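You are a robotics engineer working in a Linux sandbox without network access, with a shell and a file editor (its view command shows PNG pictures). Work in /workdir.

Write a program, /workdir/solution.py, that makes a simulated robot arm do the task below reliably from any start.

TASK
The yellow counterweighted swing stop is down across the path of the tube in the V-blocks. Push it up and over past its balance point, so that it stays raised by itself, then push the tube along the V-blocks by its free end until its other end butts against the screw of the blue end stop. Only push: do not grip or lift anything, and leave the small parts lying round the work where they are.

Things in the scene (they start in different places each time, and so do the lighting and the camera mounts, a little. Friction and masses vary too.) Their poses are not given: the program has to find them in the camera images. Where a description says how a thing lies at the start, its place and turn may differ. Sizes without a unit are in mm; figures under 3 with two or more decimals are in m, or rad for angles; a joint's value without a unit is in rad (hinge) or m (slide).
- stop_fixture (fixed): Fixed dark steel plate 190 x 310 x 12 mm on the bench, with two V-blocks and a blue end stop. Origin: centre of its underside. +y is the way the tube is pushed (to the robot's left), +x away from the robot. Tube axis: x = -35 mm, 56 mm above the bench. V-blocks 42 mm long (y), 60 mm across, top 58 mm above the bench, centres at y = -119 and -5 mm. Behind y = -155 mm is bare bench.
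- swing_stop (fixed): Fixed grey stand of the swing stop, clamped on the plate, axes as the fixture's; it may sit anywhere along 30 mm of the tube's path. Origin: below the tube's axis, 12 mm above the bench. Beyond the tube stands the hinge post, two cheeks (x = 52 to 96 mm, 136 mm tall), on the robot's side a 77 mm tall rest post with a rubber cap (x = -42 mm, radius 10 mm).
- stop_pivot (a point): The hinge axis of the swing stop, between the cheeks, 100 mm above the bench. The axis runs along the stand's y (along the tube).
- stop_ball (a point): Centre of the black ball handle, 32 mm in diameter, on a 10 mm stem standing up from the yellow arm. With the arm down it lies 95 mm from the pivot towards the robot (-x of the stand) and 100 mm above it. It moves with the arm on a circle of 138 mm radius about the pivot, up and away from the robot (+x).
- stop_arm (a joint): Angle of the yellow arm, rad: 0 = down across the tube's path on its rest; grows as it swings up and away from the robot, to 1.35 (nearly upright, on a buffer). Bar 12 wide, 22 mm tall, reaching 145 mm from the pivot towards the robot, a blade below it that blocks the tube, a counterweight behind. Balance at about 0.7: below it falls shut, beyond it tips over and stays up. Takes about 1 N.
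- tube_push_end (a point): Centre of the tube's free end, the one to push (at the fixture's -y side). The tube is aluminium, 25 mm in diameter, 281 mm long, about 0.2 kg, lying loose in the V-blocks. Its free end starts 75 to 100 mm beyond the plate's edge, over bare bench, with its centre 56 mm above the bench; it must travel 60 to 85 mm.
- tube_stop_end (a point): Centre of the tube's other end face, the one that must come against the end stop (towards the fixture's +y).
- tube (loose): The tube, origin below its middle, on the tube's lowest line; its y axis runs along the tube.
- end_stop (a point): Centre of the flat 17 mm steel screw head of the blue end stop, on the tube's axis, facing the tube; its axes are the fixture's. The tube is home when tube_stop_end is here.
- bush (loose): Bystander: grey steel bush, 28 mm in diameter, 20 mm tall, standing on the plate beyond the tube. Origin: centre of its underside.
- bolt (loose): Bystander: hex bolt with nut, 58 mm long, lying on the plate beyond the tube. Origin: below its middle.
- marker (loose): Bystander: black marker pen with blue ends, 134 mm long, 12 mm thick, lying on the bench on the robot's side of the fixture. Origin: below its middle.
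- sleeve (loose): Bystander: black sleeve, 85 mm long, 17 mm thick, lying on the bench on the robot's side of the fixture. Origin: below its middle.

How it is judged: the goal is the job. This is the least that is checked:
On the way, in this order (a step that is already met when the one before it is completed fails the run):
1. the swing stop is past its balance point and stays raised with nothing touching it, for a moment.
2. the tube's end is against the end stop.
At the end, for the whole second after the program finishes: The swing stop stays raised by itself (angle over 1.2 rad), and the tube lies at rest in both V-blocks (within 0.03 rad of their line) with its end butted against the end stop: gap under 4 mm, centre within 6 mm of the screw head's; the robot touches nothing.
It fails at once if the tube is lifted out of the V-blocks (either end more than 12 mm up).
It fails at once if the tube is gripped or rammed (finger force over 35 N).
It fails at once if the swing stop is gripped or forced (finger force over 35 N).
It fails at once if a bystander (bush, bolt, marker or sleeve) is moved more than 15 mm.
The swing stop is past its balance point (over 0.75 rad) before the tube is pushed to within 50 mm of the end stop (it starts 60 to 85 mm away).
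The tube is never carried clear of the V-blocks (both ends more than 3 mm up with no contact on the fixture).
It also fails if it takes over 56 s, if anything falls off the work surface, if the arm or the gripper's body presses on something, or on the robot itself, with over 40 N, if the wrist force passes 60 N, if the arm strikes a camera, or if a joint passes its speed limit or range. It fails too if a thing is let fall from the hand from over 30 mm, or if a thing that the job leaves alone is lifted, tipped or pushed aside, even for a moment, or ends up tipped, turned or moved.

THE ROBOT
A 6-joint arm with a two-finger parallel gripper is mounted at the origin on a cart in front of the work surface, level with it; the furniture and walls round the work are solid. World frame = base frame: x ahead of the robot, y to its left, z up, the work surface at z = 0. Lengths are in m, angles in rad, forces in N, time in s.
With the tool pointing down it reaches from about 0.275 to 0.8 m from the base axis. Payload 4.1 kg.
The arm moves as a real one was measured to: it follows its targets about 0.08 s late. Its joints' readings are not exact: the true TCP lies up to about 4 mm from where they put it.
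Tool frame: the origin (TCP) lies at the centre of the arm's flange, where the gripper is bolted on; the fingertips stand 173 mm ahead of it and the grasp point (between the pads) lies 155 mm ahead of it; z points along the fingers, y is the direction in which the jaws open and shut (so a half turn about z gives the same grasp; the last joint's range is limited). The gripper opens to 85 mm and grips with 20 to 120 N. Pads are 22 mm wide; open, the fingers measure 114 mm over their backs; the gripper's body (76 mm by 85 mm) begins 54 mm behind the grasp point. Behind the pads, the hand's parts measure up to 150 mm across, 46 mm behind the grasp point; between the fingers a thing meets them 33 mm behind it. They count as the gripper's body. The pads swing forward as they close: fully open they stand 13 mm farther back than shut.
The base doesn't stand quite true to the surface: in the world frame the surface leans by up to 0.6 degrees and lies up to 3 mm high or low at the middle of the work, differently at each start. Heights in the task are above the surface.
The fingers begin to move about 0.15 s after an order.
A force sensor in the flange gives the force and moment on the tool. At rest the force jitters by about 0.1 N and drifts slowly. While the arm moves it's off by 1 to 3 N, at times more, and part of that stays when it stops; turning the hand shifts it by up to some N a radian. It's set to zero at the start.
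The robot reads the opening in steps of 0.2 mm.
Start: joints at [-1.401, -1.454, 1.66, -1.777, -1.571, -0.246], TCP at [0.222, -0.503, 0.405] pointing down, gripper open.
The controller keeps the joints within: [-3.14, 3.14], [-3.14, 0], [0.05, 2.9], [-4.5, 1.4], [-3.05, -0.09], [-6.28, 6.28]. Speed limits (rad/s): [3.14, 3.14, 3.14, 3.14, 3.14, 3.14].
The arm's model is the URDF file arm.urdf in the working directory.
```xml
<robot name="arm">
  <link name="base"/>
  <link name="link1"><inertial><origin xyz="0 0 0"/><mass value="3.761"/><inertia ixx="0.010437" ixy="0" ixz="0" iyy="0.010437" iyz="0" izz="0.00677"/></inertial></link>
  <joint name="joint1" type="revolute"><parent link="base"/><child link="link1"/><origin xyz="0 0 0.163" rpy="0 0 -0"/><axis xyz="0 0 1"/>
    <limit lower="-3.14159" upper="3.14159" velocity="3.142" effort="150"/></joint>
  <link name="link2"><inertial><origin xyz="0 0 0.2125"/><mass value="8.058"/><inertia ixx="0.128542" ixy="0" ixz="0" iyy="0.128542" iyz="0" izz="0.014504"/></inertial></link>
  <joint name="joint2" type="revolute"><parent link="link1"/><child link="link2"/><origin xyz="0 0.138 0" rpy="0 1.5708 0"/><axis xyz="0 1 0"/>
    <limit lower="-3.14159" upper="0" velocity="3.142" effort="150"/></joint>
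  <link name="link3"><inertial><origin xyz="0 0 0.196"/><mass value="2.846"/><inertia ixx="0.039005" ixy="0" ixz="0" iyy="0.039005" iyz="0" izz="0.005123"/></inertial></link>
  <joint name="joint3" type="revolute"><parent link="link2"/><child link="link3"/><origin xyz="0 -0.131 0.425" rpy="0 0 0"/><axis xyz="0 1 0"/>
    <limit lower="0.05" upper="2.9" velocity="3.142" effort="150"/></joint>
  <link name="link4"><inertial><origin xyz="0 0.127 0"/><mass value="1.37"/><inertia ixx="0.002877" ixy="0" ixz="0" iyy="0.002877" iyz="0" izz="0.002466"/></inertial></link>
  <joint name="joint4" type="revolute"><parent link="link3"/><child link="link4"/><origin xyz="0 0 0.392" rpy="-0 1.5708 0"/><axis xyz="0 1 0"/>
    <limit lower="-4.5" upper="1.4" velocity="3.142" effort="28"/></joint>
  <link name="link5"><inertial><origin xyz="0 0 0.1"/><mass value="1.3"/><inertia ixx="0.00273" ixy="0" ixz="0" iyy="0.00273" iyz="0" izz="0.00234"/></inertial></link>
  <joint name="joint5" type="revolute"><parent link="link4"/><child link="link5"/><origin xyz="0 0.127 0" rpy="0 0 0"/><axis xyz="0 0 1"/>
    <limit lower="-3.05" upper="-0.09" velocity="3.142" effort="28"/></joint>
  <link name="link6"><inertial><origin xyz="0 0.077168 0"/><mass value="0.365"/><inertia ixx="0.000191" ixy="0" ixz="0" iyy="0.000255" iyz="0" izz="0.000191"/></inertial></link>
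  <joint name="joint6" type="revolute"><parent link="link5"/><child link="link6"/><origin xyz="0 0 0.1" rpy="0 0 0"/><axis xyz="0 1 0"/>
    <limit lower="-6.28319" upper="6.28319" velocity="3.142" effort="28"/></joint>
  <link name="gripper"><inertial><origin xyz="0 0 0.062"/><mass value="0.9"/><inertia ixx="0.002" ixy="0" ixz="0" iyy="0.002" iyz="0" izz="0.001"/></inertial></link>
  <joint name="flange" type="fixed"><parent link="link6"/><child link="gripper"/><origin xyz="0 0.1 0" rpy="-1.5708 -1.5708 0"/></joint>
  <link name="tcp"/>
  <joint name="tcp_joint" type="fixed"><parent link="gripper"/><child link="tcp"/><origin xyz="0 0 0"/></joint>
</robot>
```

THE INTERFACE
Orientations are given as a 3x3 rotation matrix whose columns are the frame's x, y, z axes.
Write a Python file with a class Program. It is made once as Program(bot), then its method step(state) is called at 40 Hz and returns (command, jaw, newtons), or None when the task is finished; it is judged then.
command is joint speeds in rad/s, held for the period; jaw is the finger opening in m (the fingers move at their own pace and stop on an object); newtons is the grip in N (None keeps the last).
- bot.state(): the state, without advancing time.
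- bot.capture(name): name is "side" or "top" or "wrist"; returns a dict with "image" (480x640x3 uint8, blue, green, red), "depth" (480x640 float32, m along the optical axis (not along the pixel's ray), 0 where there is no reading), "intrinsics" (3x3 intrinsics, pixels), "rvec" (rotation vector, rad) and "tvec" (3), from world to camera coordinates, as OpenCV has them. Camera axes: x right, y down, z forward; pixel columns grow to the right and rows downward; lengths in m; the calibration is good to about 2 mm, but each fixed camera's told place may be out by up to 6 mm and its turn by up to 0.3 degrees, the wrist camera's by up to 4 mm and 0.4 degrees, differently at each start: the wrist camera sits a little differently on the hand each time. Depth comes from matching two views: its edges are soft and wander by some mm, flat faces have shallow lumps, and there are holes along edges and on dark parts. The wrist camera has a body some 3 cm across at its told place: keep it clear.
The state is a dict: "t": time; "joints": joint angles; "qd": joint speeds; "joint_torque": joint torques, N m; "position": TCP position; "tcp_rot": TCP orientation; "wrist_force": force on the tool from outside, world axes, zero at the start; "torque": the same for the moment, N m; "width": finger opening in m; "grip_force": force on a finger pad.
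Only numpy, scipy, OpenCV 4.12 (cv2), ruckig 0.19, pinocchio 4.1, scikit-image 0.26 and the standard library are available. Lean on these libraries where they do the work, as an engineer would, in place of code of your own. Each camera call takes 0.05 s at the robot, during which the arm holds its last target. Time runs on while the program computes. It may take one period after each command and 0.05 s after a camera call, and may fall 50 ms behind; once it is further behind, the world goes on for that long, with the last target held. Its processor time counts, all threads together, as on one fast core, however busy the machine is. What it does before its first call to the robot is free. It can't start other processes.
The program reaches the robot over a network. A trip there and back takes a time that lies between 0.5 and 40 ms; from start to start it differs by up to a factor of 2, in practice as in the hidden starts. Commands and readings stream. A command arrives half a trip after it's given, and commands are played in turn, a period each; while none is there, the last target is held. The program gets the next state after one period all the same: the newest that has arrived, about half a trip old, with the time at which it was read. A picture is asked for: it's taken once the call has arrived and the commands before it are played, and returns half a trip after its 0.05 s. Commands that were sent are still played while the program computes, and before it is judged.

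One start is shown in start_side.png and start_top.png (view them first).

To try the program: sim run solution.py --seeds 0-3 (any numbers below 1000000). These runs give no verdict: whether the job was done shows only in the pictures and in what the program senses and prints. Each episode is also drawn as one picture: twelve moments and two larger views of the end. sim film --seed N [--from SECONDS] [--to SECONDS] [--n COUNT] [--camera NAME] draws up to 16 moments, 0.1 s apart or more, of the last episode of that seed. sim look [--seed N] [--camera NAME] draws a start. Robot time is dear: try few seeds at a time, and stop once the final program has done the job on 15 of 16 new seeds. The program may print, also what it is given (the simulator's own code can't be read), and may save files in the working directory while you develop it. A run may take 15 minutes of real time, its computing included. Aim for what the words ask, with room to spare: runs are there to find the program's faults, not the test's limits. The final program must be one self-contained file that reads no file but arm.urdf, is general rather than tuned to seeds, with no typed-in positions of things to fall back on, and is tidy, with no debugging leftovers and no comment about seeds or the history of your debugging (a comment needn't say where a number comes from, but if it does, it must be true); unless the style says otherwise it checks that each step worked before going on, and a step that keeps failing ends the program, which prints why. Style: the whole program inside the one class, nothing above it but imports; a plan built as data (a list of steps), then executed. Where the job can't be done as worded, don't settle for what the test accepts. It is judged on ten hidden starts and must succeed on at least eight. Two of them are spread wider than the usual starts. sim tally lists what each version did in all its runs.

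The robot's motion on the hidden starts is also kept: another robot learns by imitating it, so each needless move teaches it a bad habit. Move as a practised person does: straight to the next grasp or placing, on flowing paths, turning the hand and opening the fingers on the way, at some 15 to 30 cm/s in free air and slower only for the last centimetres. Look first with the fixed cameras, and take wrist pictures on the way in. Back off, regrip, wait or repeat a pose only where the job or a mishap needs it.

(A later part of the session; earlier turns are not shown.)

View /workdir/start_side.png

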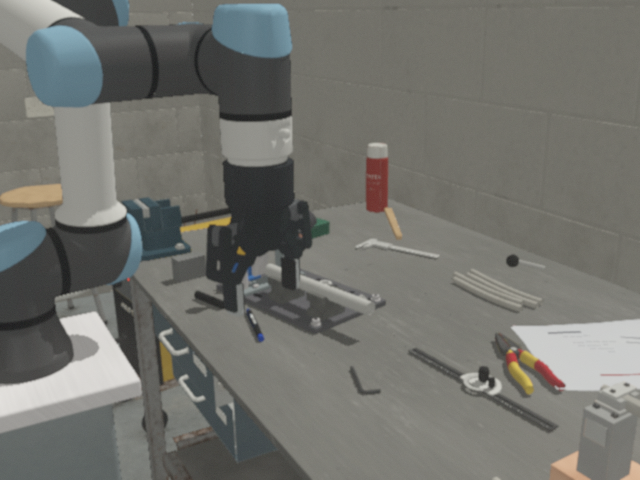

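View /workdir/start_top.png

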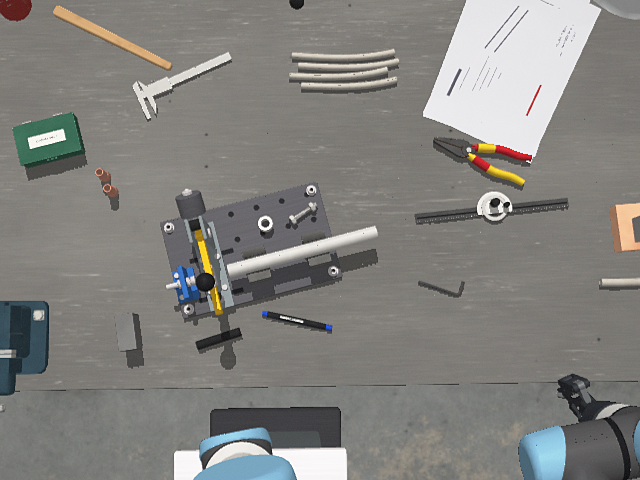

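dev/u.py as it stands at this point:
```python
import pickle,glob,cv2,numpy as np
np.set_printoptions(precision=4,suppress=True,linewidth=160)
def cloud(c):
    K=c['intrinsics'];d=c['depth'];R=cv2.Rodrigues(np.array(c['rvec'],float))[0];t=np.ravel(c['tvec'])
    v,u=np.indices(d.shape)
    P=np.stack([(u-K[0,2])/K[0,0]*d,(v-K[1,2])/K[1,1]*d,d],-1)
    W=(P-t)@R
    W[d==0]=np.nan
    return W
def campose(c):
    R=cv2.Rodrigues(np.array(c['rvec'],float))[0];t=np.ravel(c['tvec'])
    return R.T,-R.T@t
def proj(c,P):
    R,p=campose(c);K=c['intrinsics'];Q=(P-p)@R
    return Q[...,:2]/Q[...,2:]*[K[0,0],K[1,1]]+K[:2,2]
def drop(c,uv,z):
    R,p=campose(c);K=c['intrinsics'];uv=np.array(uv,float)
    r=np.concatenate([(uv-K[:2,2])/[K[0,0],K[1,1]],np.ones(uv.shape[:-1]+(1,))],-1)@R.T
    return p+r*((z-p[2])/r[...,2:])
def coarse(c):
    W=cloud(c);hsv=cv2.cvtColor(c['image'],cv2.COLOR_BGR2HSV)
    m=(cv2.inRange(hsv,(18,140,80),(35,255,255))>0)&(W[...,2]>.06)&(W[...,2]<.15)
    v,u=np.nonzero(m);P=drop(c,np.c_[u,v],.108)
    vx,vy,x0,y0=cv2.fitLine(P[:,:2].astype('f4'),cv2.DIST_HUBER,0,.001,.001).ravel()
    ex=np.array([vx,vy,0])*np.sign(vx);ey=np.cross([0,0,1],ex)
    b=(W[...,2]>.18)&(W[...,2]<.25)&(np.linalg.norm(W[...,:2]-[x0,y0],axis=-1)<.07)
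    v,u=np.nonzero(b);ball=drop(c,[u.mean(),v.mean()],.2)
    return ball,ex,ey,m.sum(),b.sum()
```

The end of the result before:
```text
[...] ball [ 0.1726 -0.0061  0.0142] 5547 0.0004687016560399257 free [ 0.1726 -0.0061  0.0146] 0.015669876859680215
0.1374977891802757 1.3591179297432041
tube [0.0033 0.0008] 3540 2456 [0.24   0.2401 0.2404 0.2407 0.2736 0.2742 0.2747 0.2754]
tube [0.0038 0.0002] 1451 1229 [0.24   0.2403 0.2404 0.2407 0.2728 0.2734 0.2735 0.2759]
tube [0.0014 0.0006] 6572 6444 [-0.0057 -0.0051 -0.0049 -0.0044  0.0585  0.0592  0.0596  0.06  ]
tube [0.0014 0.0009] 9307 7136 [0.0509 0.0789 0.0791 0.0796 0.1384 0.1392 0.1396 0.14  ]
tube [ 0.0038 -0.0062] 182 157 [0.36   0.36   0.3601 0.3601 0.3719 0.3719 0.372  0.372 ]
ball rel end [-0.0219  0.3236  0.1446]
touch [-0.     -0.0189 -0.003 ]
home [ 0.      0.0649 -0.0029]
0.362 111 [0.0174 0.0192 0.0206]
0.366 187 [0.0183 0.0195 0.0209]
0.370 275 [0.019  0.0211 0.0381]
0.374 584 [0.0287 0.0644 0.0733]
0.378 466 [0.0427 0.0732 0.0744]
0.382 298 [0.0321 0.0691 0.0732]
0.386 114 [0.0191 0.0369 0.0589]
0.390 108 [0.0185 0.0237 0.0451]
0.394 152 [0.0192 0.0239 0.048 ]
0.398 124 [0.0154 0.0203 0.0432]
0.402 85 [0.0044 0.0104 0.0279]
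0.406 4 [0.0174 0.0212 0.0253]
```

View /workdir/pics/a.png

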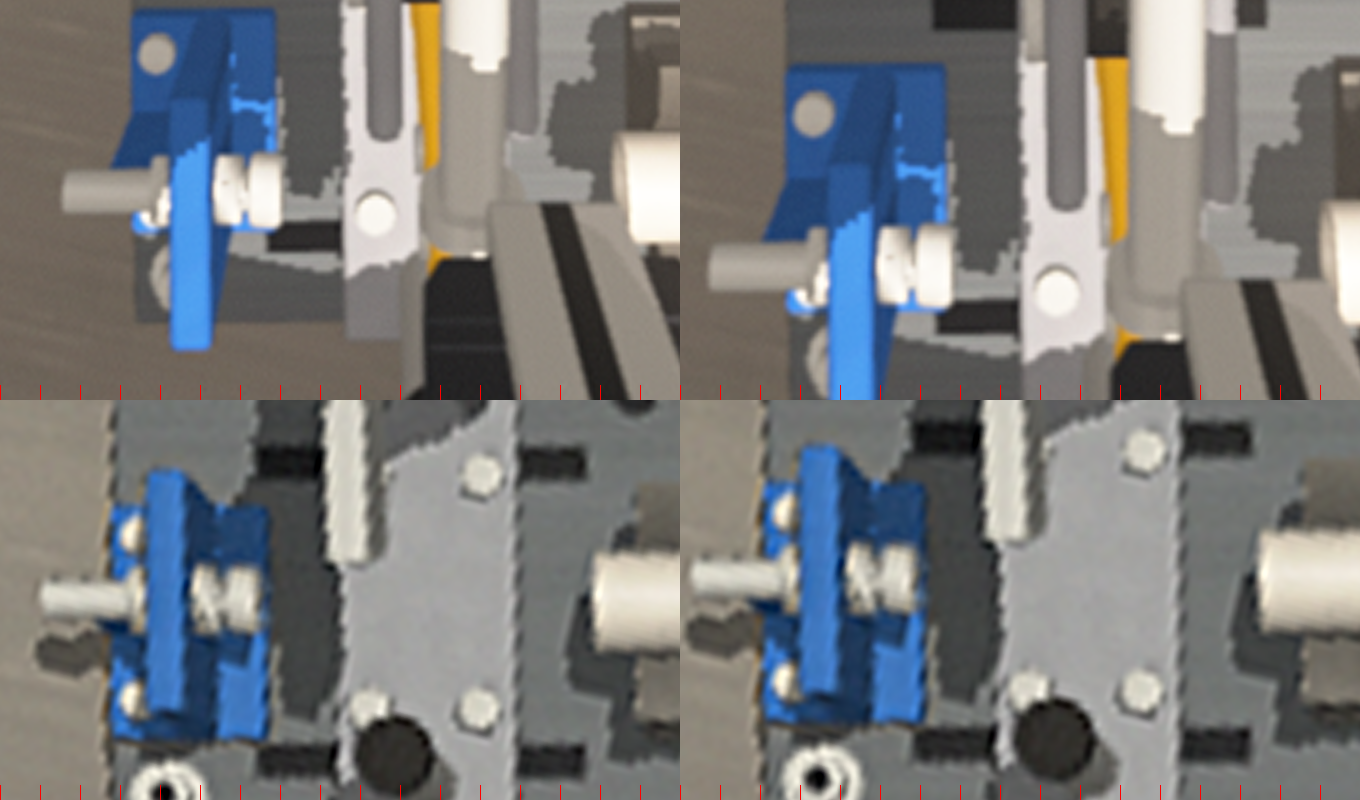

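```bash
cd /workdir; cat > solution.py <<'E'
import cv2
import numpy as np
import pinocchio as pin
from scipy.interpolate import BSpline, CubicHermiteSpline
from scipy.optimize import least_squares
from scipy.spatial.transform import Rotation


class Program:
    """Tips the swing stop over by its ball, then pushes the tube home, with the fingers shut.

    Paths are those of the point between the fingertips. Offsets are in the fixture's axes:
    x away from the robot, y the way the tube goes, z up.
    """

    PERIOD = 0.025
    TRIES = 3

    # The hand
    TIP = 0.173                 # flange to fingertips
    PAD_SIDE = 0.011            # centre line to the pads' side, which pushes the ball
    FINGER_BACK = 0.014         # centre line to a finger's back, which pushes the tube
    GRIP = 20.0

    # The swing stop
    BALL_RADIUS = 0.016
    BALL_DOWN = np.array([-0.095, 0.0, 0.100])      # from the pivot
    PIVOT_HEIGHT = 0.100
    BAR_TOP = 0.111
    RAISED, RAISED_AT_LEAST = 1.35, 1.2

    # The tube and the end stop
    TUBE_RADIUS, TUBE_LENGTH, TUBE_HEIGHT = 0.0125, 0.281, 0.056
    FOOT_HEIGHT = 0.014         # front edge of the end stop's blue foot
    SCREW_PROUD = 0.004         # of the screw head, ahead of that edge
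    HOME_TOLERANCE = 0.004

    # Motion
    FREE, LOOKING, TOUCHING, SWINGING, SLIDING, CREEPING = 0.28, 0.12, 0.05, 0.13, 0.08, 0.012
    ACCELERATION = 0.6
    BALL_LEAN, TUBE_LEAN = 0.35, 0.10       # the fingertips lead the hand by these angles
    TIP_BELOW_AXIS = 0.012
    CREEP = 0.005               # the last of the tube's travel, which is made at a creep

    # Forces
    TOUCHED, BUTTED, JAMMED = 0.1, 2.0, 6.0     # on a finger
    WRIST_RISE = 12.0

    class Failed(Exception):
        """A step did not work; the message says why."""

    def __init__(self, bot):
        self.bot = bot
        self.model = pin.buildModelFromUrdf("arm.urdf")
        self.data = self.model.createData()
        self.tcp = self.model.getFrameId("tcp")

        self.state = bot.state()
        self.joints = np.array(self.state["joints"], float)     # joints, tip, rot: as commanded
        self.tip, self.rot = self.measured_tip(), np.array(self.state["tcp_rot"])
        self.velocity = np.zeros(3)

        self.axes = None        # the fixture's
        self.top = {}           # places as the top camera has them
        self.ball = self.free_end = self.home = None            # places the hand works to

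        # Each step, and the step to take up again if it fails.
        self.plan = [
            (self.find_work, self.find_work),
            (self.reach_for_ball, self.reach_for_ball),
            (self.sight_ball, self.reach_for_ball),
            (self.swing_stop_over, self.reach_for_ball),
            (self.reach_for_tube, self.reach_for_tube),
            (self.check_stop_raised, self.reach_for_ball),
            (self.sight_tube, self.reach_for_tube),
            (self.meet_tube, self.reach_for_tube),
            (self.push_tube_home, self.reach_for_tube),
            (self.withdraw, self.withdraw),
            (self.check_tube_home, self.reach_for_tube),
            (self.check_stop_raised, self.reach_for_ball),
        ]
        self.commands = self.execute()

    def step(self, state):
        self.state = state
        return next(self.commands, None)

    def execute(self):
        """Runs the plan. Steps that move are generators of commands; steps that look are not."""
        steps = [step for step, _ in self.plan]
        failures = [0] * len(steps)
        index = 0
        while index < len(steps):
            step, again = self.plan[index]
            try:
                yield from step() or ()
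                index += 1
            except self.Failed as reason:
                print(f"{step.__name__} failed: {reason}")
                failures[index] += 1
                if self.axes is not None:
                    yield from self.back_off()
                if failures[index] == self.TRIES:
                    print(f"giving up: {step.__name__} failed {self.TRIES} times")
                    return
                index = steps.index(again)
        print("done: the stop is raised and the tube is home")

    # ------------------------------------------------------------------ steps

    def find_work(self):
        """Finds the yellow bar, its ball and the tube with the top camera."""
        picture = self.bot.capture("top")
        height = self.heights(picture)
        bar, bar_yaw = self.find_bar(picture, height)
        ball = self.find_ball(picture, height, self.PIVOT_HEIGHT + self.BALL_DOWN[2], bar, 0.06)
        if ball is None:
            raise self.Failed("no ball in view over the yellow bar")
        self.axes, self.free_end = self.find_tube(picture, ball, bar_yaw)
        self.ball = ball
        self.top = {"pivot": self.at(ball, *-self.BALL_DOWN),
                    "stop_end": self.at(self.free_end, 0, self.TUBE_LENGTH, 0)}

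    def reach_for_ball(self):
        hand = self.hand(lean_x=self.BALL_LEAN)
        yield from self.glide([(self.at(self.ball, -0.07, -0.200, 0.025), hand, self.FREE),
                               (self.at(self.ball, -0.07, -0.075, 0.005), hand, self.FREE)],
                              end_speed=self.LOOKING)

    def sight_ball(self):
        """Fits a sphere to the wrist camera's depth round the ball."""
        points = self.wrist_points(self.ball)
        points = points[(np.linalg.norm(points, axis=1) < 0.04) & (points[:, 2] > -0.01)]
        centre, _ = self.fit_round(points, self.BALL_RADIUS, "the ball")
        self.ball = self.at(self.ball, *centre)

    def swing_stop_over(self):
        """Pushes the ball past the balance point, then leaves before the bar swings up behind."""
        first, hand = self.on_ball(0.0)
        path = [(self.at(first, -0.040, -0.012, -0.002), hand, self.LOOKING),
                (self.at(first, -0.014, 0.0, -0.007), hand, self.TOUCHING)]
        for angle in np.linspace(0.0, 0.9, 7):
            last, hand = self.on_ball(angle)
            path.append((last, hand, np.interp(angle, [0.0, 0.3], [self.TOUCHING, self.SWINGING])))
        path += [(self.at(last, 0.020, 0.0, 0.008), hand, self.FREE),
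                 (self.at(last, 0.028, -0.030, 0.022), hand, self.FREE)]
        if (yield from self.glide(path, self.SWINGING, until=self.feels(self.JAMMED))):
            raise self.Failed("the swing stop resists")

    def reach_for_tube(self):
        hand = self.hand(lean_y=self.TUBE_LEAN)
        yield from self.glide([(self.at(self.free_end, 0, -0.030, 0.085), hand, self.FREE),
                               (self.at(self.free_end, 0, -0.048, 0.042), hand, self.FREE)],
                              end_speed=self.TOUCHING)

    def check_stop_raised(self):
        """Reads the stop's angle off its ball; with the stop up, the end stop is in view too."""
        picture = self.bot.capture("top")
        pivot = self.top["pivot"]
        expected = self.at(pivot, *self.ball_from_pivot(self.RAISED))
        ball = self.find_ball(picture, self.heights(picture), expected[2], expected, 0.035)
        if ball is None:
            raise self.Failed("the swing stop has not stayed up")
        x, _, z = (ball - pivot) @ self.axes
        angle = np.arctan2(x, z) - np.arctan2(self.BALL_DOWN[0], self.BALL_DOWN[2])
        print(f"the swing stop stands at {angle:.2f} rad")
        if angle < self.RAISED_AT_LEAST:
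            raise self.Failed("the swing stop is not fully up")
        if "travel" not in self.top:
            self.top["travel"] = self.find_travel(picture)

    def sight_tube(self):
        self.free_end = self.measure_free_end(self.free_end)
        if self.home is None:
            self.home = self.at(self.free_end, 0, self.top["travel"], 0)

    def meet_tube(self):
        """Hooks down behind the free end and comes up to it until a finger feels it."""
        path = [(self.behind_tube(-0.042, 0.006), self.rot, self.LOOKING),
                (self.behind_tube(-0.024), self.rot, self.LOOKING),
                (self.behind_tube(-0.008), self.rot, self.TOUCHING),
                (self.behind_tube(0.015), self.rot, self.TOUCHING)]
        speed = self.TOUCHING if self.travel_left() > 0.03 else self.CREEPING
        path[2:] = [(point, hand, speed) for point, hand, _ in path[2:]]
        if not (yield from self.glide(path, speed, until=self.feels(self.TOUCHED))):
            raise self.Failed("the finger did not meet the tube")

    def push_tube_home(self):
        """Slides the tube along, creeping over the last of the way until it butts."""
        along = self.axes[:, 1]
        goal = self.measured_tip() + self.travel_left() * along
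        ahead = (goal - self.tip) @ along
        creep_from = self.tip + (ahead - self.CREEP) * along
        give_up_at = self.tip + (ahead + 2 * self.CREEP) * along
        butted = self.feels(self.BUTTED)
        if ahead > 2 * self.CREEP:
            yield from self.glide([(creep_from, self.rot, self.SLIDING)], self.CREEPING, butted)
        if not (yield from self.glide([(give_up_at, self.rot, self.CREEPING)], 0.0, butted)):
            raise self.Failed("the tube did not meet the end stop")
        short = (goal - self.measured_tip()) @ along
        print(f"the tube butted {short * 1000:+.1f} mm short of where the end stop was seen")
        if short > self.HOME_TOLERANCE:
            raise self.Failed("the tube is blocked short of the end stop")

    def withdraw(self):
        self.velocity = np.zeros(3)
        yield from self.glide([(self.at(self.tip, 0, -0.020, 0.0), self.rot, self.FREE),
                               (self.at(self.tip, 0, -0.028, 0.050), self.rot, self.FREE)])

    def check_tube_home(self):
        self.free_end = self.measure_free_end(self.home)
        x, y, z = (self.home - self.free_end) @ self.axes
        print(f"the free end lies {y * 1000:+.1f} mm short of home, "
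              f"{np.hypot(x, z) * 1000:.1f} mm off its line")
        if y > self.HOME_TOLERANCE or np.hypot(x, z) > self.TUBE_RADIUS / 2:
            raise self.Failed("the tube does not lie at home")

    def back_off(self):
        """After a failed step: away from whatever the finger was pushing, and up."""
        heading = self.velocity * [1, 1, 0]
        back = self.tip - 0.02 * heading / max(np.linalg.norm(heading), 1e-6)
        self.velocity = np.zeros(3)
        yield from self.glide([(back, self.rot, self.LOOKING),
                               (back + [0, 0, 0.06], self.rot, self.LOOKING)])

    # --------------------------------------------------------------- geometry

    def at(self, origin, x, y, z):
        return origin + self.axes @ (x, y, z)

    def hand(self, lean_x=0.0, lean_y=0.0):
        """The hand pointing down, camera away from the robot, fingertips leading along x or y."""
        lean = Rotation.from_rotvec([lean_y, -lean_x, 0]).as_matrix()
        return self.axes @ lean @ np.diag([1.0, -1.0, -1.0])

    def ball_from_pivot(self, angle):
        return Rotation.from_rotvec([0, angle, 0]).apply(self.BALL_DOWN)

    def on_ball(self, angle):
        """The fingertips' place and the hand's turn for pushing the ball at this stop angle.

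        A level push on the lowered ball points so nearly at the hinge that the pads' friction
        locks it. So the hand starts leaning back, and straightens as the ball rises, while the
        fingertips draw up the ball to keep clear of its stem.
        """
        hand = self.hand(lean_x=np.interp(angle, [0.0, 0.8], [self.BALL_LEAN, 0.0]))
        overlap = np.interp(angle, [0.0, 0.9], [0.013, 0.0])
        ball = self.at(self.ball, *(self.ball_from_pivot(angle) - self.BALL_DOWN))
        return ball + hand @ (-self.BALL_RADIUS - self.PAD_SIDE, 0, overlap), hand

    def behind_tube(self, advance, lift=0.0):
        """The fingertips' place; at no advance a finger's back lies against the free end."""
        return self.at(self.free_end, 0, advance - self.FINGER_BACK, lift - self.TIP_BELOW_AXIS)

    def travel_left(self):
        return (self.home - self.free_end) @ self.axes[:, 1]

    # ----------------------------------------------------------------- motion

    def measured_tip(self):
        return self.state["position"] + self.TIP * np.asarray(self.state["tcp_rot"])[:, 2]

    def feels(self, newtons):
        """A test for this much force on a finger, or a large rise in the wrist's from now."""
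        before = np.array(self.state["wrist_force"])
        return lambda: (self.state["grip_force"] > newtons or
                        np.linalg.norm(self.state["wrist_force"] - before) > self.WRIST_RISE)

    def glide(self, path, end_speed=0.0, until=None):
        """Flows on from the present motion along a B-spline; returns whether `until` stopped it.

        The path is a list of control points: (fingertips' place, hand's turn, top speed).
        """
        speed = np.linalg.norm(self.velocity)
        lead_in = [(self.tip, self.rot, path[0][2])]
        if speed > 1e-3:
            lead = min(0.25, np.linalg.norm(path[0][0] - self.tip) / (3 * speed))
            lead_in.append((self.tip + lead * self.velocity, self.rot, path[0][2]))
        start = self.rot
        controls = np.array([[*point, *pin.log3(start.T @ hand), cap]
                             for point, hand, cap in lead_in + path])
        degree = min(3, len(controls) - 1)
        knots = np.pad(np.linspace(0, 1, len(controls) - degree + 1), degree, "edge")
        curve = BSpline(knots, controls, degree)
        for row in curve(self.pace(curve, speed, end_speed)):
            if until is not None and until():
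                return True
            yield self.command(row[:3], start @ pin.exp3(row[3:6]))
        return False

    def pace(self, curve, start_speed, end_speed):
        """The curve's parameter at each period, within its top speeds and the acceleration."""
        u = np.linspace(0, 1, 300)
        rows = curve(u)
        steps = np.linalg.norm(np.diff(rows[:, :3], axis=0), axis=1)
        length = np.r_[0, np.cumsum(steps)]
        bend = np.gradient(np.gradient(rows[:, :3], length, axis=0), length, axis=0)
        squared = np.minimum(rows[:, 6] ** 2,
                             self.ACCELERATION / (np.linalg.norm(bend, axis=1) + 1e-6))
        squared[[0, -1]] = start_speed ** 2, end_speed ** 2
        gain = 2 * self.ACCELERATION * length
        squared = np.minimum.accumulate(squared - gain) + gain
        squared = np.minimum.accumulate((squared + gain)[::-1])[::-1] - gain
        speed = np.sqrt(np.maximum(squared, 0))
        time = np.r_[0, np.cumsum(2 * steps / (speed[1:] + speed[:-1]))]
        ticks = np.linspace(0, time[-1], int(np.ceil(time[-1] / self.PERIOD)) + 1)[1:]
        return np.interp(CubicHermiteSpline(time, length, speed)(ticks), length, u)

    def command(self, tip, rot):
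        """The joint speeds that take the hand to this pose in one period."""
        goal = pin.SE3(rot, tip - self.TIP * rot[:, 2])
        joints = self.joints.copy()
        for _ in range(3):
            jacobian = pin.computeFrameJacobian(self.model, self.data, joints, self.tcp, pin.LOCAL)
            pin.framesForwardKinematics(self.model, self.data, joints)
            error = pin.log6(self.data.oMf[self.tcp].actInv(goal)).vector
            joints += np.linalg.solve(jacobian, error)
        speeds = (joints - self.joints) / self.PERIOD
        if (np.any(np.abs(speeds) > 0.8 * self.model.velocityLimit)
                or np.any(joints < self.model.lowerPositionLimit)
                or np.any(joints > self.model.upperPositionLimit)):
            raise self.Failed("the path leaves the arm's reach")
        self.velocity = (tip - self.tip) / self.PERIOD
        self.joints, self.tip, self.rot = joints, tip, rot
        return speeds, 0.0, self.GRIP

    # ---------------------------------------------------------------- cameras

    @staticmethod
    def rays(picture, columns, rows):
        """The camera's place, and these pixels' rays in world axes, one unit of depth long."""
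        turn = cv2.Rodrigues(np.asarray(picture["rvec"], float))[0]
        pixels = np.stack([columns, rows, np.ones_like(rows)], axis=-1)
        return (-turn.T @ np.ravel(picture["tvec"]),
                pixels @ (np.linalg.inv(picture["intrinsics"]).T @ turn))

    def on_level(self, picture, columns, rows, height):
        """The points at this height that these pixels show."""
        eye, rays = self.rays(picture, columns, rows)
        return eye + rays * (height - eye[2]) / rays[..., 2:]

    def heights(self, picture):
        """Each pixel's height above the bench, NaN where there is no depth."""
        rows, columns = np.indices(picture["depth"].shape)
        eye, rays = self.rays(picture, columns, rows)
        height = np.where(picture["depth"] > 0, eye[2] + rays[..., 2] * picture["depth"], np.nan)
        sample = height[::8, ::8]
        return height - np.median(sample[np.abs(sample) < 0.04])

    @staticmethod
    def plan_view(picture, image, corner, axes, size):
        """The image redrawn at 1 mm a pixel on the level of `corner`: rows along x, columns y."""
        turn = cv2.Rodrigues(np.asarray(picture["rvec"], float))[0]
        plane = turn @ np.column_stack([axes[:, 1] / 1000, axes[:, 0] / 1000, corner])
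        plane[:, 2] += np.ravel(picture["tvec"])
        return cv2.warpPerspective(image, picture["intrinsics"] @ plane, size[::-1],
                                   flags=cv2.INTER_LINEAR | cv2.WARP_INVERSE_MAP)

    def find_bar(self, picture, height):
        """The middle and the heading of the largest yellow thing at the bar's height."""
        hsv = cv2.cvtColor(picture["image"], cv2.COLOR_BGR2HSV)
        yellow = cv2.inRange(hsv, (17, 140, 70), (36, 255, 255)) > 0
        yellow &= (height > 0.06) & (height < 0.15)
        if yellow.sum() < 60:
            raise self.Failed("no lowered yellow bar in view")
        _, labels = cv2.connectedComponents(cv2.dilate(np.uint8(yellow), np.ones((25, 25))))
        rows, columns = np.nonzero(yellow & (labels == np.bincount(labels[yellow]).argmax()))
        points = self.on_level(picture, columns, rows, self.BAR_TOP)
        dx, dy = cv2.fitLine(np.float32(points[:, :2]), cv2.DIST_HUBER, 0, 1e-3, 1e-3)[:2, 0]
        return points.mean(axis=0), np.arctan(dy / dx)

    def find_ball(self, picture, height, level, near, within):
        """The centre of the black ball at this level close to `near`, or None."""
        high = (height > level - 0.02) & (height < level + 0.04)
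        dark = cv2.cvtColor(picture["image"], cv2.COLOR_BGR2GRAY) < 70
        mask = cv2.morphologyEx(np.uint8(dark & (high | np.isnan(height))), cv2.MORPH_CLOSE,
                                np.ones((3, 3)))
        count, labels, stats, centres = cv2.connectedComponentsWithStats(mask)
        centres = self.on_level(picture, *centres.T, level)
        support = np.bincount(labels[high], minlength=count)
        fits = ((np.linalg.norm((centres - near)[:, :2], axis=1) < within) & (support >= 10)
                & (stats[:, cv2.CC_STAT_AREA] > 80) & (np.arange(count) > 0))
        return centres[np.argmax(support * fits)] if fits.any() else None

    def find_tube(self, picture, ball, bar_yaw):
        """The fixture's axes and the tube's free end, by matching a bright bar of its size."""
        grey = np.float32(cv2.cvtColor(picture["image"], cv2.COLOR_BGR2GRAY))
        width, length, border = round(2000 * self.TUBE_RADIUS), round(1000 * self.TUBE_LENGTH), 6
        template = np.pad(np.ones((width, length), np.float32), border)
        matches = []
        for yaw in bar_yaw + np.radians(np.arange(-6, 6.1, 0.5)):
            axes = Rotation.from_rotvec([0, 0, yaw]).as_matrix()
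            corner = ball + axes @ (-0.02, -0.39, self.TUBE_HEIGHT - ball[2])
            view = self.plan_view(picture, grey, corner, axes, (90, 390))
            _, score, _, (y, x) = cv2.minMaxLoc(
                cv2.matchTemplate(view, template, cv2.TM_CCOEFF_NORMED))
            end = corner + axes @ (x + border + (width - 1) / 2, y + border - 0.5, 0) / 1000
            matches.append((score, axes, end))
        score, axes, end = max(matches, key=lambda match: match[0])
        if score < 0.45:
            raise self.Failed("no tube in view beside the swing stop")
        return axes, end

    def find_travel(self, picture):
        """How far the screw head lies from the tube's end, going by the blue foot's front edge."""
        blue, _, red = cv2.split(np.float32(picture["image"]))
        corner = self.at(self.top["stop_end"], -0.04, 0, self.FOOT_HEIGHT - self.TUBE_HEIGHT)
        view = self.plan_view(picture, (blue - red) / (blue + red + 1), corner, self.axes, (80, 150))
        blueness = np.percentile(view, 80, axis=0)
        edge_level = (blueness.max() + np.median(blueness)) / 2
        edge = np.argmax(blueness > edge_level)
        if blueness.max() < 0.25 or edge < 40:
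            raise self.Failed("no blue end stop in view beyond the tube")
        edge = np.interp(edge_level, blueness[edge - 1:edge + 1], [edge - 1, edge])
        return edge / 1000 - self.SCREW_PROUD

    def wrist_points(self, origin):
        """The wrist camera's depth as points in the fixture's axes, from this origin."""
        picture = self.bot.capture("wrist")
        rows, columns = 2 * np.array(np.nonzero(picture["depth"][::2, ::2]))
        eye, rays = self.rays(picture, columns, rows)
        return (eye + rays * picture["depth"][rows, columns, None] - origin) @ self.axes

    def fit_round(self, points, radius, name):
        """The centre of the upper side of a sphere or circle, and which points lie on it."""
        if len(points) < 150:
            raise self.Failed(f"the wrist camera does not see {name}")
        guess = np.median(points, axis=0)
        guess[-1] -= 0.8 * radius
        fit = least_squares(lambda centre: np.linalg.norm(points - centre, axis=1) - radius,
                            guess, loss="cauchy", f_scale=0.001)
        on_it = np.abs(fit.fun) < 0.002
        if on_it.mean() < 0.5:
            raise self.Failed(f"what the wrist camera sees is not shaped like {name}")
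        return fit.x, on_it

    def measure_free_end(self, expected):
        """The centre of the tube's free end, from the wrist camera's depth along its crest."""
        points = self.wrist_points(expected)
        x, y, z = points.T
        points = points[(np.abs(x) < 0.03) & (y > -0.06) & (y < 0.05) & (z > 0) & (z < 0.022)]
        (x, z), on_it = self.fit_round(points[:, ::2], self.TUBE_RADIUS, "the tube")
        return self.at(expected, x, np.percentile(points[on_it, 1], 1), z)
E
cat > dev/logtail.py <<'E'

import pickle, time
_P = Program
class _Bot:
    def __init__(s,b,p): s.b=b; s.p=p
    def state(s): return s.b.state()
    def capture(s,n):
        c=s.b.capture(n); s.p.pics.append((s.p.phase,n,c,s.p.state)); return c
class Program(_P):
    def __init__(self,bot):
        self.log=[];self.pics=[];self.phase='';self.tag=None
        super().__init__(_Bot(bot,self))
    def step(self,s):
        t=time.process_time()
        r=super().step(s)
        t=time.process_time()-t
        f=self.commands.gi_frame
        if f: self.phase=f.f_locals['step'].__name__
        if t>.02: print('cpu',self.phase,round(t,3))
        self.log.append((self.phase,s,self.tip.copy(),self.joints.copy()))
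        if r is None:
            p=self.top['pivot'];tag='%d_%d'%(p[0]*1000,p[1]*1000)
            print(tag,'travel',self.top.get('travel'),'top err',self.axes.T@(self.ball-self.at(p,*self.BALL_DOWN)))
            for ph in dict.fromkeys(l[0] for l in self.log):
                L=[l[1] for l in self.log if l[0]==ph];print(ph,'%.2f-%.2f'%(L[0]['t'],L[-1]['t']),'grip %.2f'%max(x['grip_force'] for x in L))
            pickle.dump((self.log,self.pics),open(f'data/r_{tag}.pkl','wb'))
        return r
E
cat > dev/off.py <<'E'
from u import *
import sys,time;sys.path.insert(0,'.')
from solution import Program
class B:
    def __init__(s,st,pics):s.st=st;s.pics=list(pics)
    def state(s):return s.st
    def capture(s,n):return s.pics.pop(0)
for f in sorted(glob.glob('data/g*.pkl')):
    d=pickle.load(open(f,'rb'));p=Program(B(d['state'],[d['top'],d['top']]));t=time.process_time();p.find_work();print(p.ball,p.axes.T@(p.free_end-p.ball),time.process_time()-t)
    try:p.check_stop_raised()
    except p.Failed as e:print(e)
log,pics=pickle.load(open('data/e_492_121.pkl','rb'))
p=Program(B(log[0][1],[pics[i][2] for i in(0,1,4,3,8,7)]))
for s in(p.find_work,p.sight_ball,p.check_stop_raised,p.sight_tube,p.check_tube_home,p.check_stop_raised):
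    t=time.process_time();s();print(s.__name__,time.process_time()-t,p.ball,p.free_end,p.top.get('travel'))
p.state=log[0][1];p.sight_tube
for s in(p.reach_for_ball,p.swing_stop_over,p.reach_for_tube,p.meet_tube):
    try:
        for i,c in enumerate(s()):
            if i%4==0:print(s.__name__,i,p.axes.T@(p.tip-p.ball),'%.3f'%np.linalg.norm(p.velocity),c[0].round(2))
    except p.Failed as e:print(e)
E
OMP_NUM_THREADS=1 python3 dev/off.py
```

```text
[0.4886 0.1203 0.2   ] [ 0.026  -0.3285 -0.144 ] 0.08194756999999997
the swing stop has not stayed up
[0.5186 0.1045 0.2   ] [ 0.027  -0.3265 -0.144 ] 0.05637862800000004
the swing stop has not stayed up
[0.5949 0.1286 0.2   ] [ 0.025  -0.3205 -0.144 ] 0.055444938999999915
the swing stop has not stayed up
[0.508  0.0022 0.2   ] [ 0.027  -0.3225 -0.144 ] 0.057508597999999966
the swing stop has not stayed up
find_work 0.07089533200000009 [0.4886 0.1203 0.2   ] [ 0.5884 -0.1938  0.056 ] None
sight_ball 0.00832568899999997 [0.4935 0.116  0.2007] [ 0.5884 -0.1938  0.056 ] None
the swing stop stands at 1.36 rad
check_stop_raised 0.012583294999999994 [0.4935 0.116  0.2007] [ 0.5884 -0.1938  0.056 ] 0.08401440336635131
sight_tube 0.006111176999999968 [0.4935 0.116  0.2007] [ 0.5904 -0.1987  0.0566] 0.08401440336635131
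the free end lies -0.0 mm short of home, 0.3 mm off its line
check_tube_home 0.006042306999999969 [0.4935 0.116  0.2007] [ 0.5714 -0.1168  0.0569] 0.08401440336635131
the swing stop stands at 1.36 rad
check_stop_raised 0.008329488999999968 [0.4935 0.116  0.2007] [ 0.5714 -0.1168  0.0569] 0.08401440336635131
reach_for_ball 0 [-0.4045 -0.5414  0.031 ] 0.007 [ 0.01 -0.01  0.02 -0.01  0.   -0.01]
reach_for_ball 4 [-0.4014 -0.5382  0.0309] 0.067 [ 0.06 -0.12  0.14 -0.06  0.04 -0.13]
reach_for_ball 8 [-0.3941 -0.5308  0.0308] 0.127 [ 0.12 -0.22  0.26 -0.1   0.08 -0.24]
reach_for_ball 12 [-0.3827 -0.519   0.0306] 0.186 [ 0.18 -0.31  0.36 -0.14  0.12 -0.35]
reach_for_ball 16 [-0.3672 -0.5029  0.0303] 0.246 [ 0.25 -0.39  0.45 -0.16  0.16 -0.44]
reach_for_ball 20 [-0.3483 -0.4831  0.0298] 0.279 [ 0.3  -0.43  0.48 -0.16  0.18 -0.48]
reach_for_ball 24 [-0.3292 -0.4628  0.0294] 0.279 [ 0.32 -0.41  0.44 -0.15  0.18 -0.45]
reach_for_ball 28 [-0.3102 -0.4423  0.0288] 0.279 [ 0.34 -0.39  0.41 -0.13  0.18 -0.42]
reach_for_ball 32 [-0.2914 -0.4217  0.0283] 0.279 [ 0.37 -0.36  0.37 -0.12  0.17 -0.39]
reach_for_ball 36 [-0.2728 -0.4009  0.0277] 0.279 [ 0.39 -0.34  0.34 -0.12  0.17 -0.36]
reach_for_ball 40 [-0.2544 -0.3799  0.027 ] 0.279 [ 0.42 -0.31  0.31 -0.12  0.16 -0.32]
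reach_for_ball 44 [-0.2362 -0.3588  0.0262] 0.279 [ 0.45 -0.28  0.29 -0.13  0.15 -0.28]
reach_for_ball 48 [-0.2183 -0.3374  0.0254] 0.279 [ 0.48 -0.24  0.26 -0.14  0.14 -0.24]
reach_for_ball 52 [-0.2007 -0.3158  0.0245] 0.279 [ 0.51 -0.21  0.23 -0.16  0.13 -0.2 ]
reach_for_ball 56 [-0.1834 -0.2939  0.0235] 0.279 [ 0.53 -0.17  0.21 -0.18  0.11 -0.16]
reach_for_ball 60 [-0.1665 -0.2717  0.0224] 0.279 [ 0.56 -0.14  0.19 -0.2   0.1  -0.11]
reach_for_ball 64 [-0.1501 -0.2492  0.0212] 0.279 [ 0.59 -0.1   0.17 -0.23  0.08 -0.06]
reach_for_ball 68 [-0.1343 -0.2262  0.0198] 0.279 [ 0.61 -0.06  0.15 -0.25  0.06 -0.01]
reach_for_ball 72 [-0.1192 -0.2028  0.0183] 0.279 [ 0.63 -0.03  0.14 -0.28  0.04  0.04]
reach_for_ball 76 [-0.1051 -0.1787  0.0165] 0.279 [ 0.65 -0.    0.13 -0.3   0.01  0.1 ]
reach_for_ball 80 [-0.0923 -0.154   0.0144] 0.279 [ 0.67  0.01  0.12 -0.31 -0.02  0.18]
reach_for_ball 84 [-0.0814 -0.1285  0.0119] 0.279 [ 0.69  0.02  0.13 -0.32 -0.06  0.28]
reach_for_ball 88 [-0.0739 -0.1044  0.0091] 0.231 [ 0.58 -0.01  0.13 -0.26 -0.09  0.34]
reach_for_ball 92 [-0.0706 -0.0855  0.0066] 0.172 [ 0.43 -0.04  0.12 -0.17 -0.1   0.34]
swing_stop_over 0 [-0.0699 -0.072   0.0045] 0.123 [ 0.31 -0.04  0.09 -0.12 -0.09  0.3 ]
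swing_stop_over 4 [-0.0692 -0.0604  0.0015] 0.120 [ 0.32  0.02  0.1  -0.17 -0.09  0.31]
swing_stop_over 8 [-0.0678 -0.0493 -0.0026] 0.119 [ 0.32  0.06  0.1  -0.21 -0.1   0.31]
swing_stop_over 12 [-0.0656 -0.0387 -0.0076] 0.118 [ 0.32  0.11  0.09 -0.25 -0.1   0.31]
swing_stop_over 16 [-0.0627 -0.0289 -0.0129] 0.115 [ 0.31  0.15  0.06 -0.26 -0.1   0.3 ]
swing_stop_over 20 [-0.0587 -0.0199 -0.0182] 0.109 [ 0.29  0.2   0.02 -0.26 -0.09  0.28]
swing_stop_over 24 [-0.0534 -0.0122 -0.0225] 0.099 [ 0.26  0.23 -0.04 -0.23 -0.08  0.25]
swing_stop_over 28 [-0.0469 -0.0066 -0.0253] 0.085 [ 0.2   0.23 -0.09 -0.16 -0.07  0.2 ]
swing_stop_over 32 [-0.0403 -0.0032 -0.0265] 0.070 [ 0.14  0.2  -0.12 -0.09 -0.04  0.13]
swing_stop_over 36 [-0.0344 -0.0013 -0.0262] 0.059 [ 0.1   0.16 -0.13 -0.04 -0.03  0.09]
swing_stop_over 40 [-0.0292 -0.0004 -0.0249] 0.053 [ 0.07  0.13 -0.15  0.03 -0.03  0.06]
swing_stop_over 44 [-0.0245 -0.     -0.0226] 0.053 [ 0.06  0.11 -0.19  0.12 -0.03  0.05]
swing_stop_over 48 [-0.0202  0.     -0.0193] 0.057 [ 0.06  0.12 -0.25  0.22 -0.05  0.05]
swing_stop_over 52 [-0.0157 -0.     -0.015 ] 0.065 [ 0.08  0.14 -0.32  0.33 -0.07  0.06]
swing_stop_over 56 [-0.0107  0.     -0.0097] 0.077 [ 0.09  0.18 -0.41  0.44 -0.1   0.07]
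swing_stop_over 60 [-0.0048  0.     -0.0035] 0.092 [ 0.11  0.23 -0.51  0.54 -0.11  0.08]
swing_stop_over 64 [0.0029 0.     0.0034] 0.110 [ 0.12  0.31 -0.61  0.62 -0.13  0.1 ]
swing_stop_over 68 [0.0123 0.     0.0108] 0.125 [ 0.13  0.38 -0.71  0.69 -0.14  0.11]
swing_stop_over 72 [ 0.0231 -0.      0.0179] 0.130 [ 0.13  0.43 -0.75  0.7  -0.13  0.11]
swing_stop_over 76 [ 0.0345 -0.      0.0239] 0.130 [ 0.12  0.46 -0.77  0.69 -0.12  0.11]
swing_stop_over 80 [ 0.0465 -0.      0.0289] 0.130 [ 0.11  0.49 -0.78  0.68 -0.11  0.11]
swing_stop_over 84 [ 0.0589 -0.      0.0328] 0.130 [ 0.1   0.5  -0.76  0.62 -0.09  0.1 ]
swing_stop_over 88 [ 0.0717 -0.      0.0352] 0.130 [ 0.08  0.44 -0.63  0.42 -0.06  0.08]
swing_stop_over 92 [0.0853 0.     0.0375] 0.148 [ 0.07  0.39 -0.58  0.29 -0.02  0.07]
swing_stop_over 96 [ 0.0972 -0.0009  0.0412] 0.106 [-0.    0.22 -0.39  0.19 -0.   -0.  ]
swing_stop_over 100 [ 0.1053 -0.0069  0.0464] 0.131 [-0.11  0.17 -0.38  0.21 -0.   -0.11]
swing_stop_over 104 [ 0.1122 -0.0201  0.0538] 0.181 [-0.22  0.14 -0.38  0.24 -0.   -0.22]
reach_for_tube 0 [ 0.1156 -0.0317  0.0592] 0.072 [-0.1   0.03 -0.11  0.07  0.   -0.1 ]
reach_for_tube 4 [ 0.1151 -0.0421  0.0591] 0.128 [-0.22 -0.02  0.06 -0.04  0.03 -0.22]
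reach_for_tube 8 [ 0.1116 -0.0578  0.0549] 0.188 [-0.32 -0.05  0.21 -0.14  0.05 -0.32]
reach_for_tube 12 [ 0.1055 -0.0779  0.047 ] 0.247 [-0.41 -0.07  0.32 -0.22  0.07 -0.41]
reach_for_tube 16 [ 0.0973 -0.1016  0.0359] 0.279 [-0.46 -0.05  0.36 -0.26  0.08 -0.46]
reach_for_tube 20 [ 0.0885 -0.125   0.0235] 0.279 [-0.46 -0.02  0.34 -0.27  0.08 -0.46]
reach_for_tube 24 [ 0.0795 -0.148   0.0105] 0.279 [-0.45  0.01  0.32 -0.27  0.08 -0.45]
reach_for_tube 28 [ 0.0704 -0.1706 -0.0031] 0.279 [-0.44  0.05  0.29 -0.27  0.07 -0.45]
reach_for_tube 32 [ 0.0613 -0.1928 -0.0173] 0.279 [-0.43  0.09  0.25 -0.27  0.06 -0.44]
reach_for_tube 36 [ 0.0523 -0.2147 -0.032 ] 0.279 [-0.42  0.13  0.22 -0.27  0.06 -0.43]
reach_for_tube 40 [ 0.0435 -0.2362 -0.0475] 0.279 [-0.41  0.17  0.18 -0.28  0.05 -0.41]
reach_for_tube 44 [ 0.0352 -0.2569 -0.0637] 0.266 [-0.37  0.21  0.15 -0.28  0.04 -0.37]
reach_for_tube 48 [ 0.0288 -0.2734 -0.0782] 0.206 [-0.26  0.19  0.1  -0.24  0.02 -0.26]
reach_for_tube 52 [ 0.0249 -0.2847 -0.0901] 0.147 [-0.16  0.16  0.07 -0.2   0.01 -0.16]
reach_for_tube 56 [ 0.0233 -0.291  -0.0989] 0.087 [-0.07  0.12  0.04 -0.15  0.   -0.07]
meet_tube 0 [ 0.0231 -0.2931 -0.1032] 0.065 [-0.03  0.09  0.04 -0.13 -0.   -0.03]
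meet_tube 4 [ 0.023  -0.2962 -0.1128] 0.119 [-0.04  0.16  0.1  -0.26 -0.   -0.04]
meet_tube 8 [ 0.023  -0.298  -0.1247] 0.120 [-0.01  0.15  0.12 -0.27 -0.   -0.01]
meet_tube 12 [ 0.023  -0.2979 -0.1366] 0.120 [ 0.01  0.14  0.14 -0.29  0.    0.01]
meet_tube 16 [ 0.0231 -0.2947 -0.1475] 0.102 [ 0.06  0.07  0.17 -0.24  0.    0.06]
meet_tube 20 [ 0.0231 -0.2879 -0.1532] 0.096 [ 0.1  -0.03  0.18 -0.16  0.01  0.1 ]
meet_tube 24 [ 0.0231 -0.2784 -0.1551] 0.085 [ 0.1  -0.07  0.14 -0.08  0.01  0.1 ]
meet_tube 28 [ 0.0231 -0.2719 -0.1555] 0.056 [ 0.07 -0.05  0.09 -0.04  0.    0.07]
meet_tube 32 [ 0.0231 -0.2673 -0.1557] 0.041 [ 0.05 -0.04  0.06 -0.03  0.    0.05]
meet_tube 36 [ 0.0231 -0.2639 -0.1557] 0.032 [ 0.04 -0.03  0.05 -0.02  0.    0.04]
meet_tube 40 [ 0.0231 -0.2611 -0.1557] 0.026 [ 0.03 -0.02  0.04 -0.02  0.    0.03]
meet_tube 44 [ 0.0231 -0.2587 -0.1557] 0.022 [ 0.03 -0.02  0.03 -0.01  0.    0.03]
meet_tube 48 [ 0.0231 -0.2567 -0.1557] 0.019 [ 0.02 -0.02  0.03 -0.01  0.    0.02]
meet_tube 52 [ 0.0231 -0.2549 -0.1557] 0.017 [ 0.02 -0.02  0.03 -0.01  0.    0.02]
meet_tube 56 [ 0.0231 -0.2533 -0.1558] 0.016 [ 0.02 -0.01  0.02 -0.01  0.    0.02]
meet_tube 60 [ 0.0231 -0.2518 -0.1558] 0.015 [ 0.02 -0.01  0.02 -0.01  0.    0.02]
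meet_tube 64 [ 0.0231 -0.2503 -0.1558] 0.014 [ 0.02 -0.01  0.02 -0.01  0.    0.02]
meet_tube 68 [ 0.0231 -0.249  -0.1558] 0.013 [ 0.02 -0.01  0.02 -0.01  0.    0.02]
meet_tube 72 [ 0.0231 -0.2477 -0.1558] 0.013 [ 0.02 -0.01  0.02 -0.01  0.    0.02]
meet_tube 76 [ 0.0231 -0.2465 -0.1558] 0.012 [ 0.02 -0.01  0.02 -0.01  0.    0.02]
meet_tube 80 [ 0.0231 -0.2453 -0.1558] 0.012 [ 0.02 -0.01  0.02 -0.01  0.    0.02]
meet_tube 84 [ 0.0231 -0.244  -0.1558] 0.012 [ 0.02 -0.01  0.02 -0.01  0.    0.02]
the finger did not meet the tube
```

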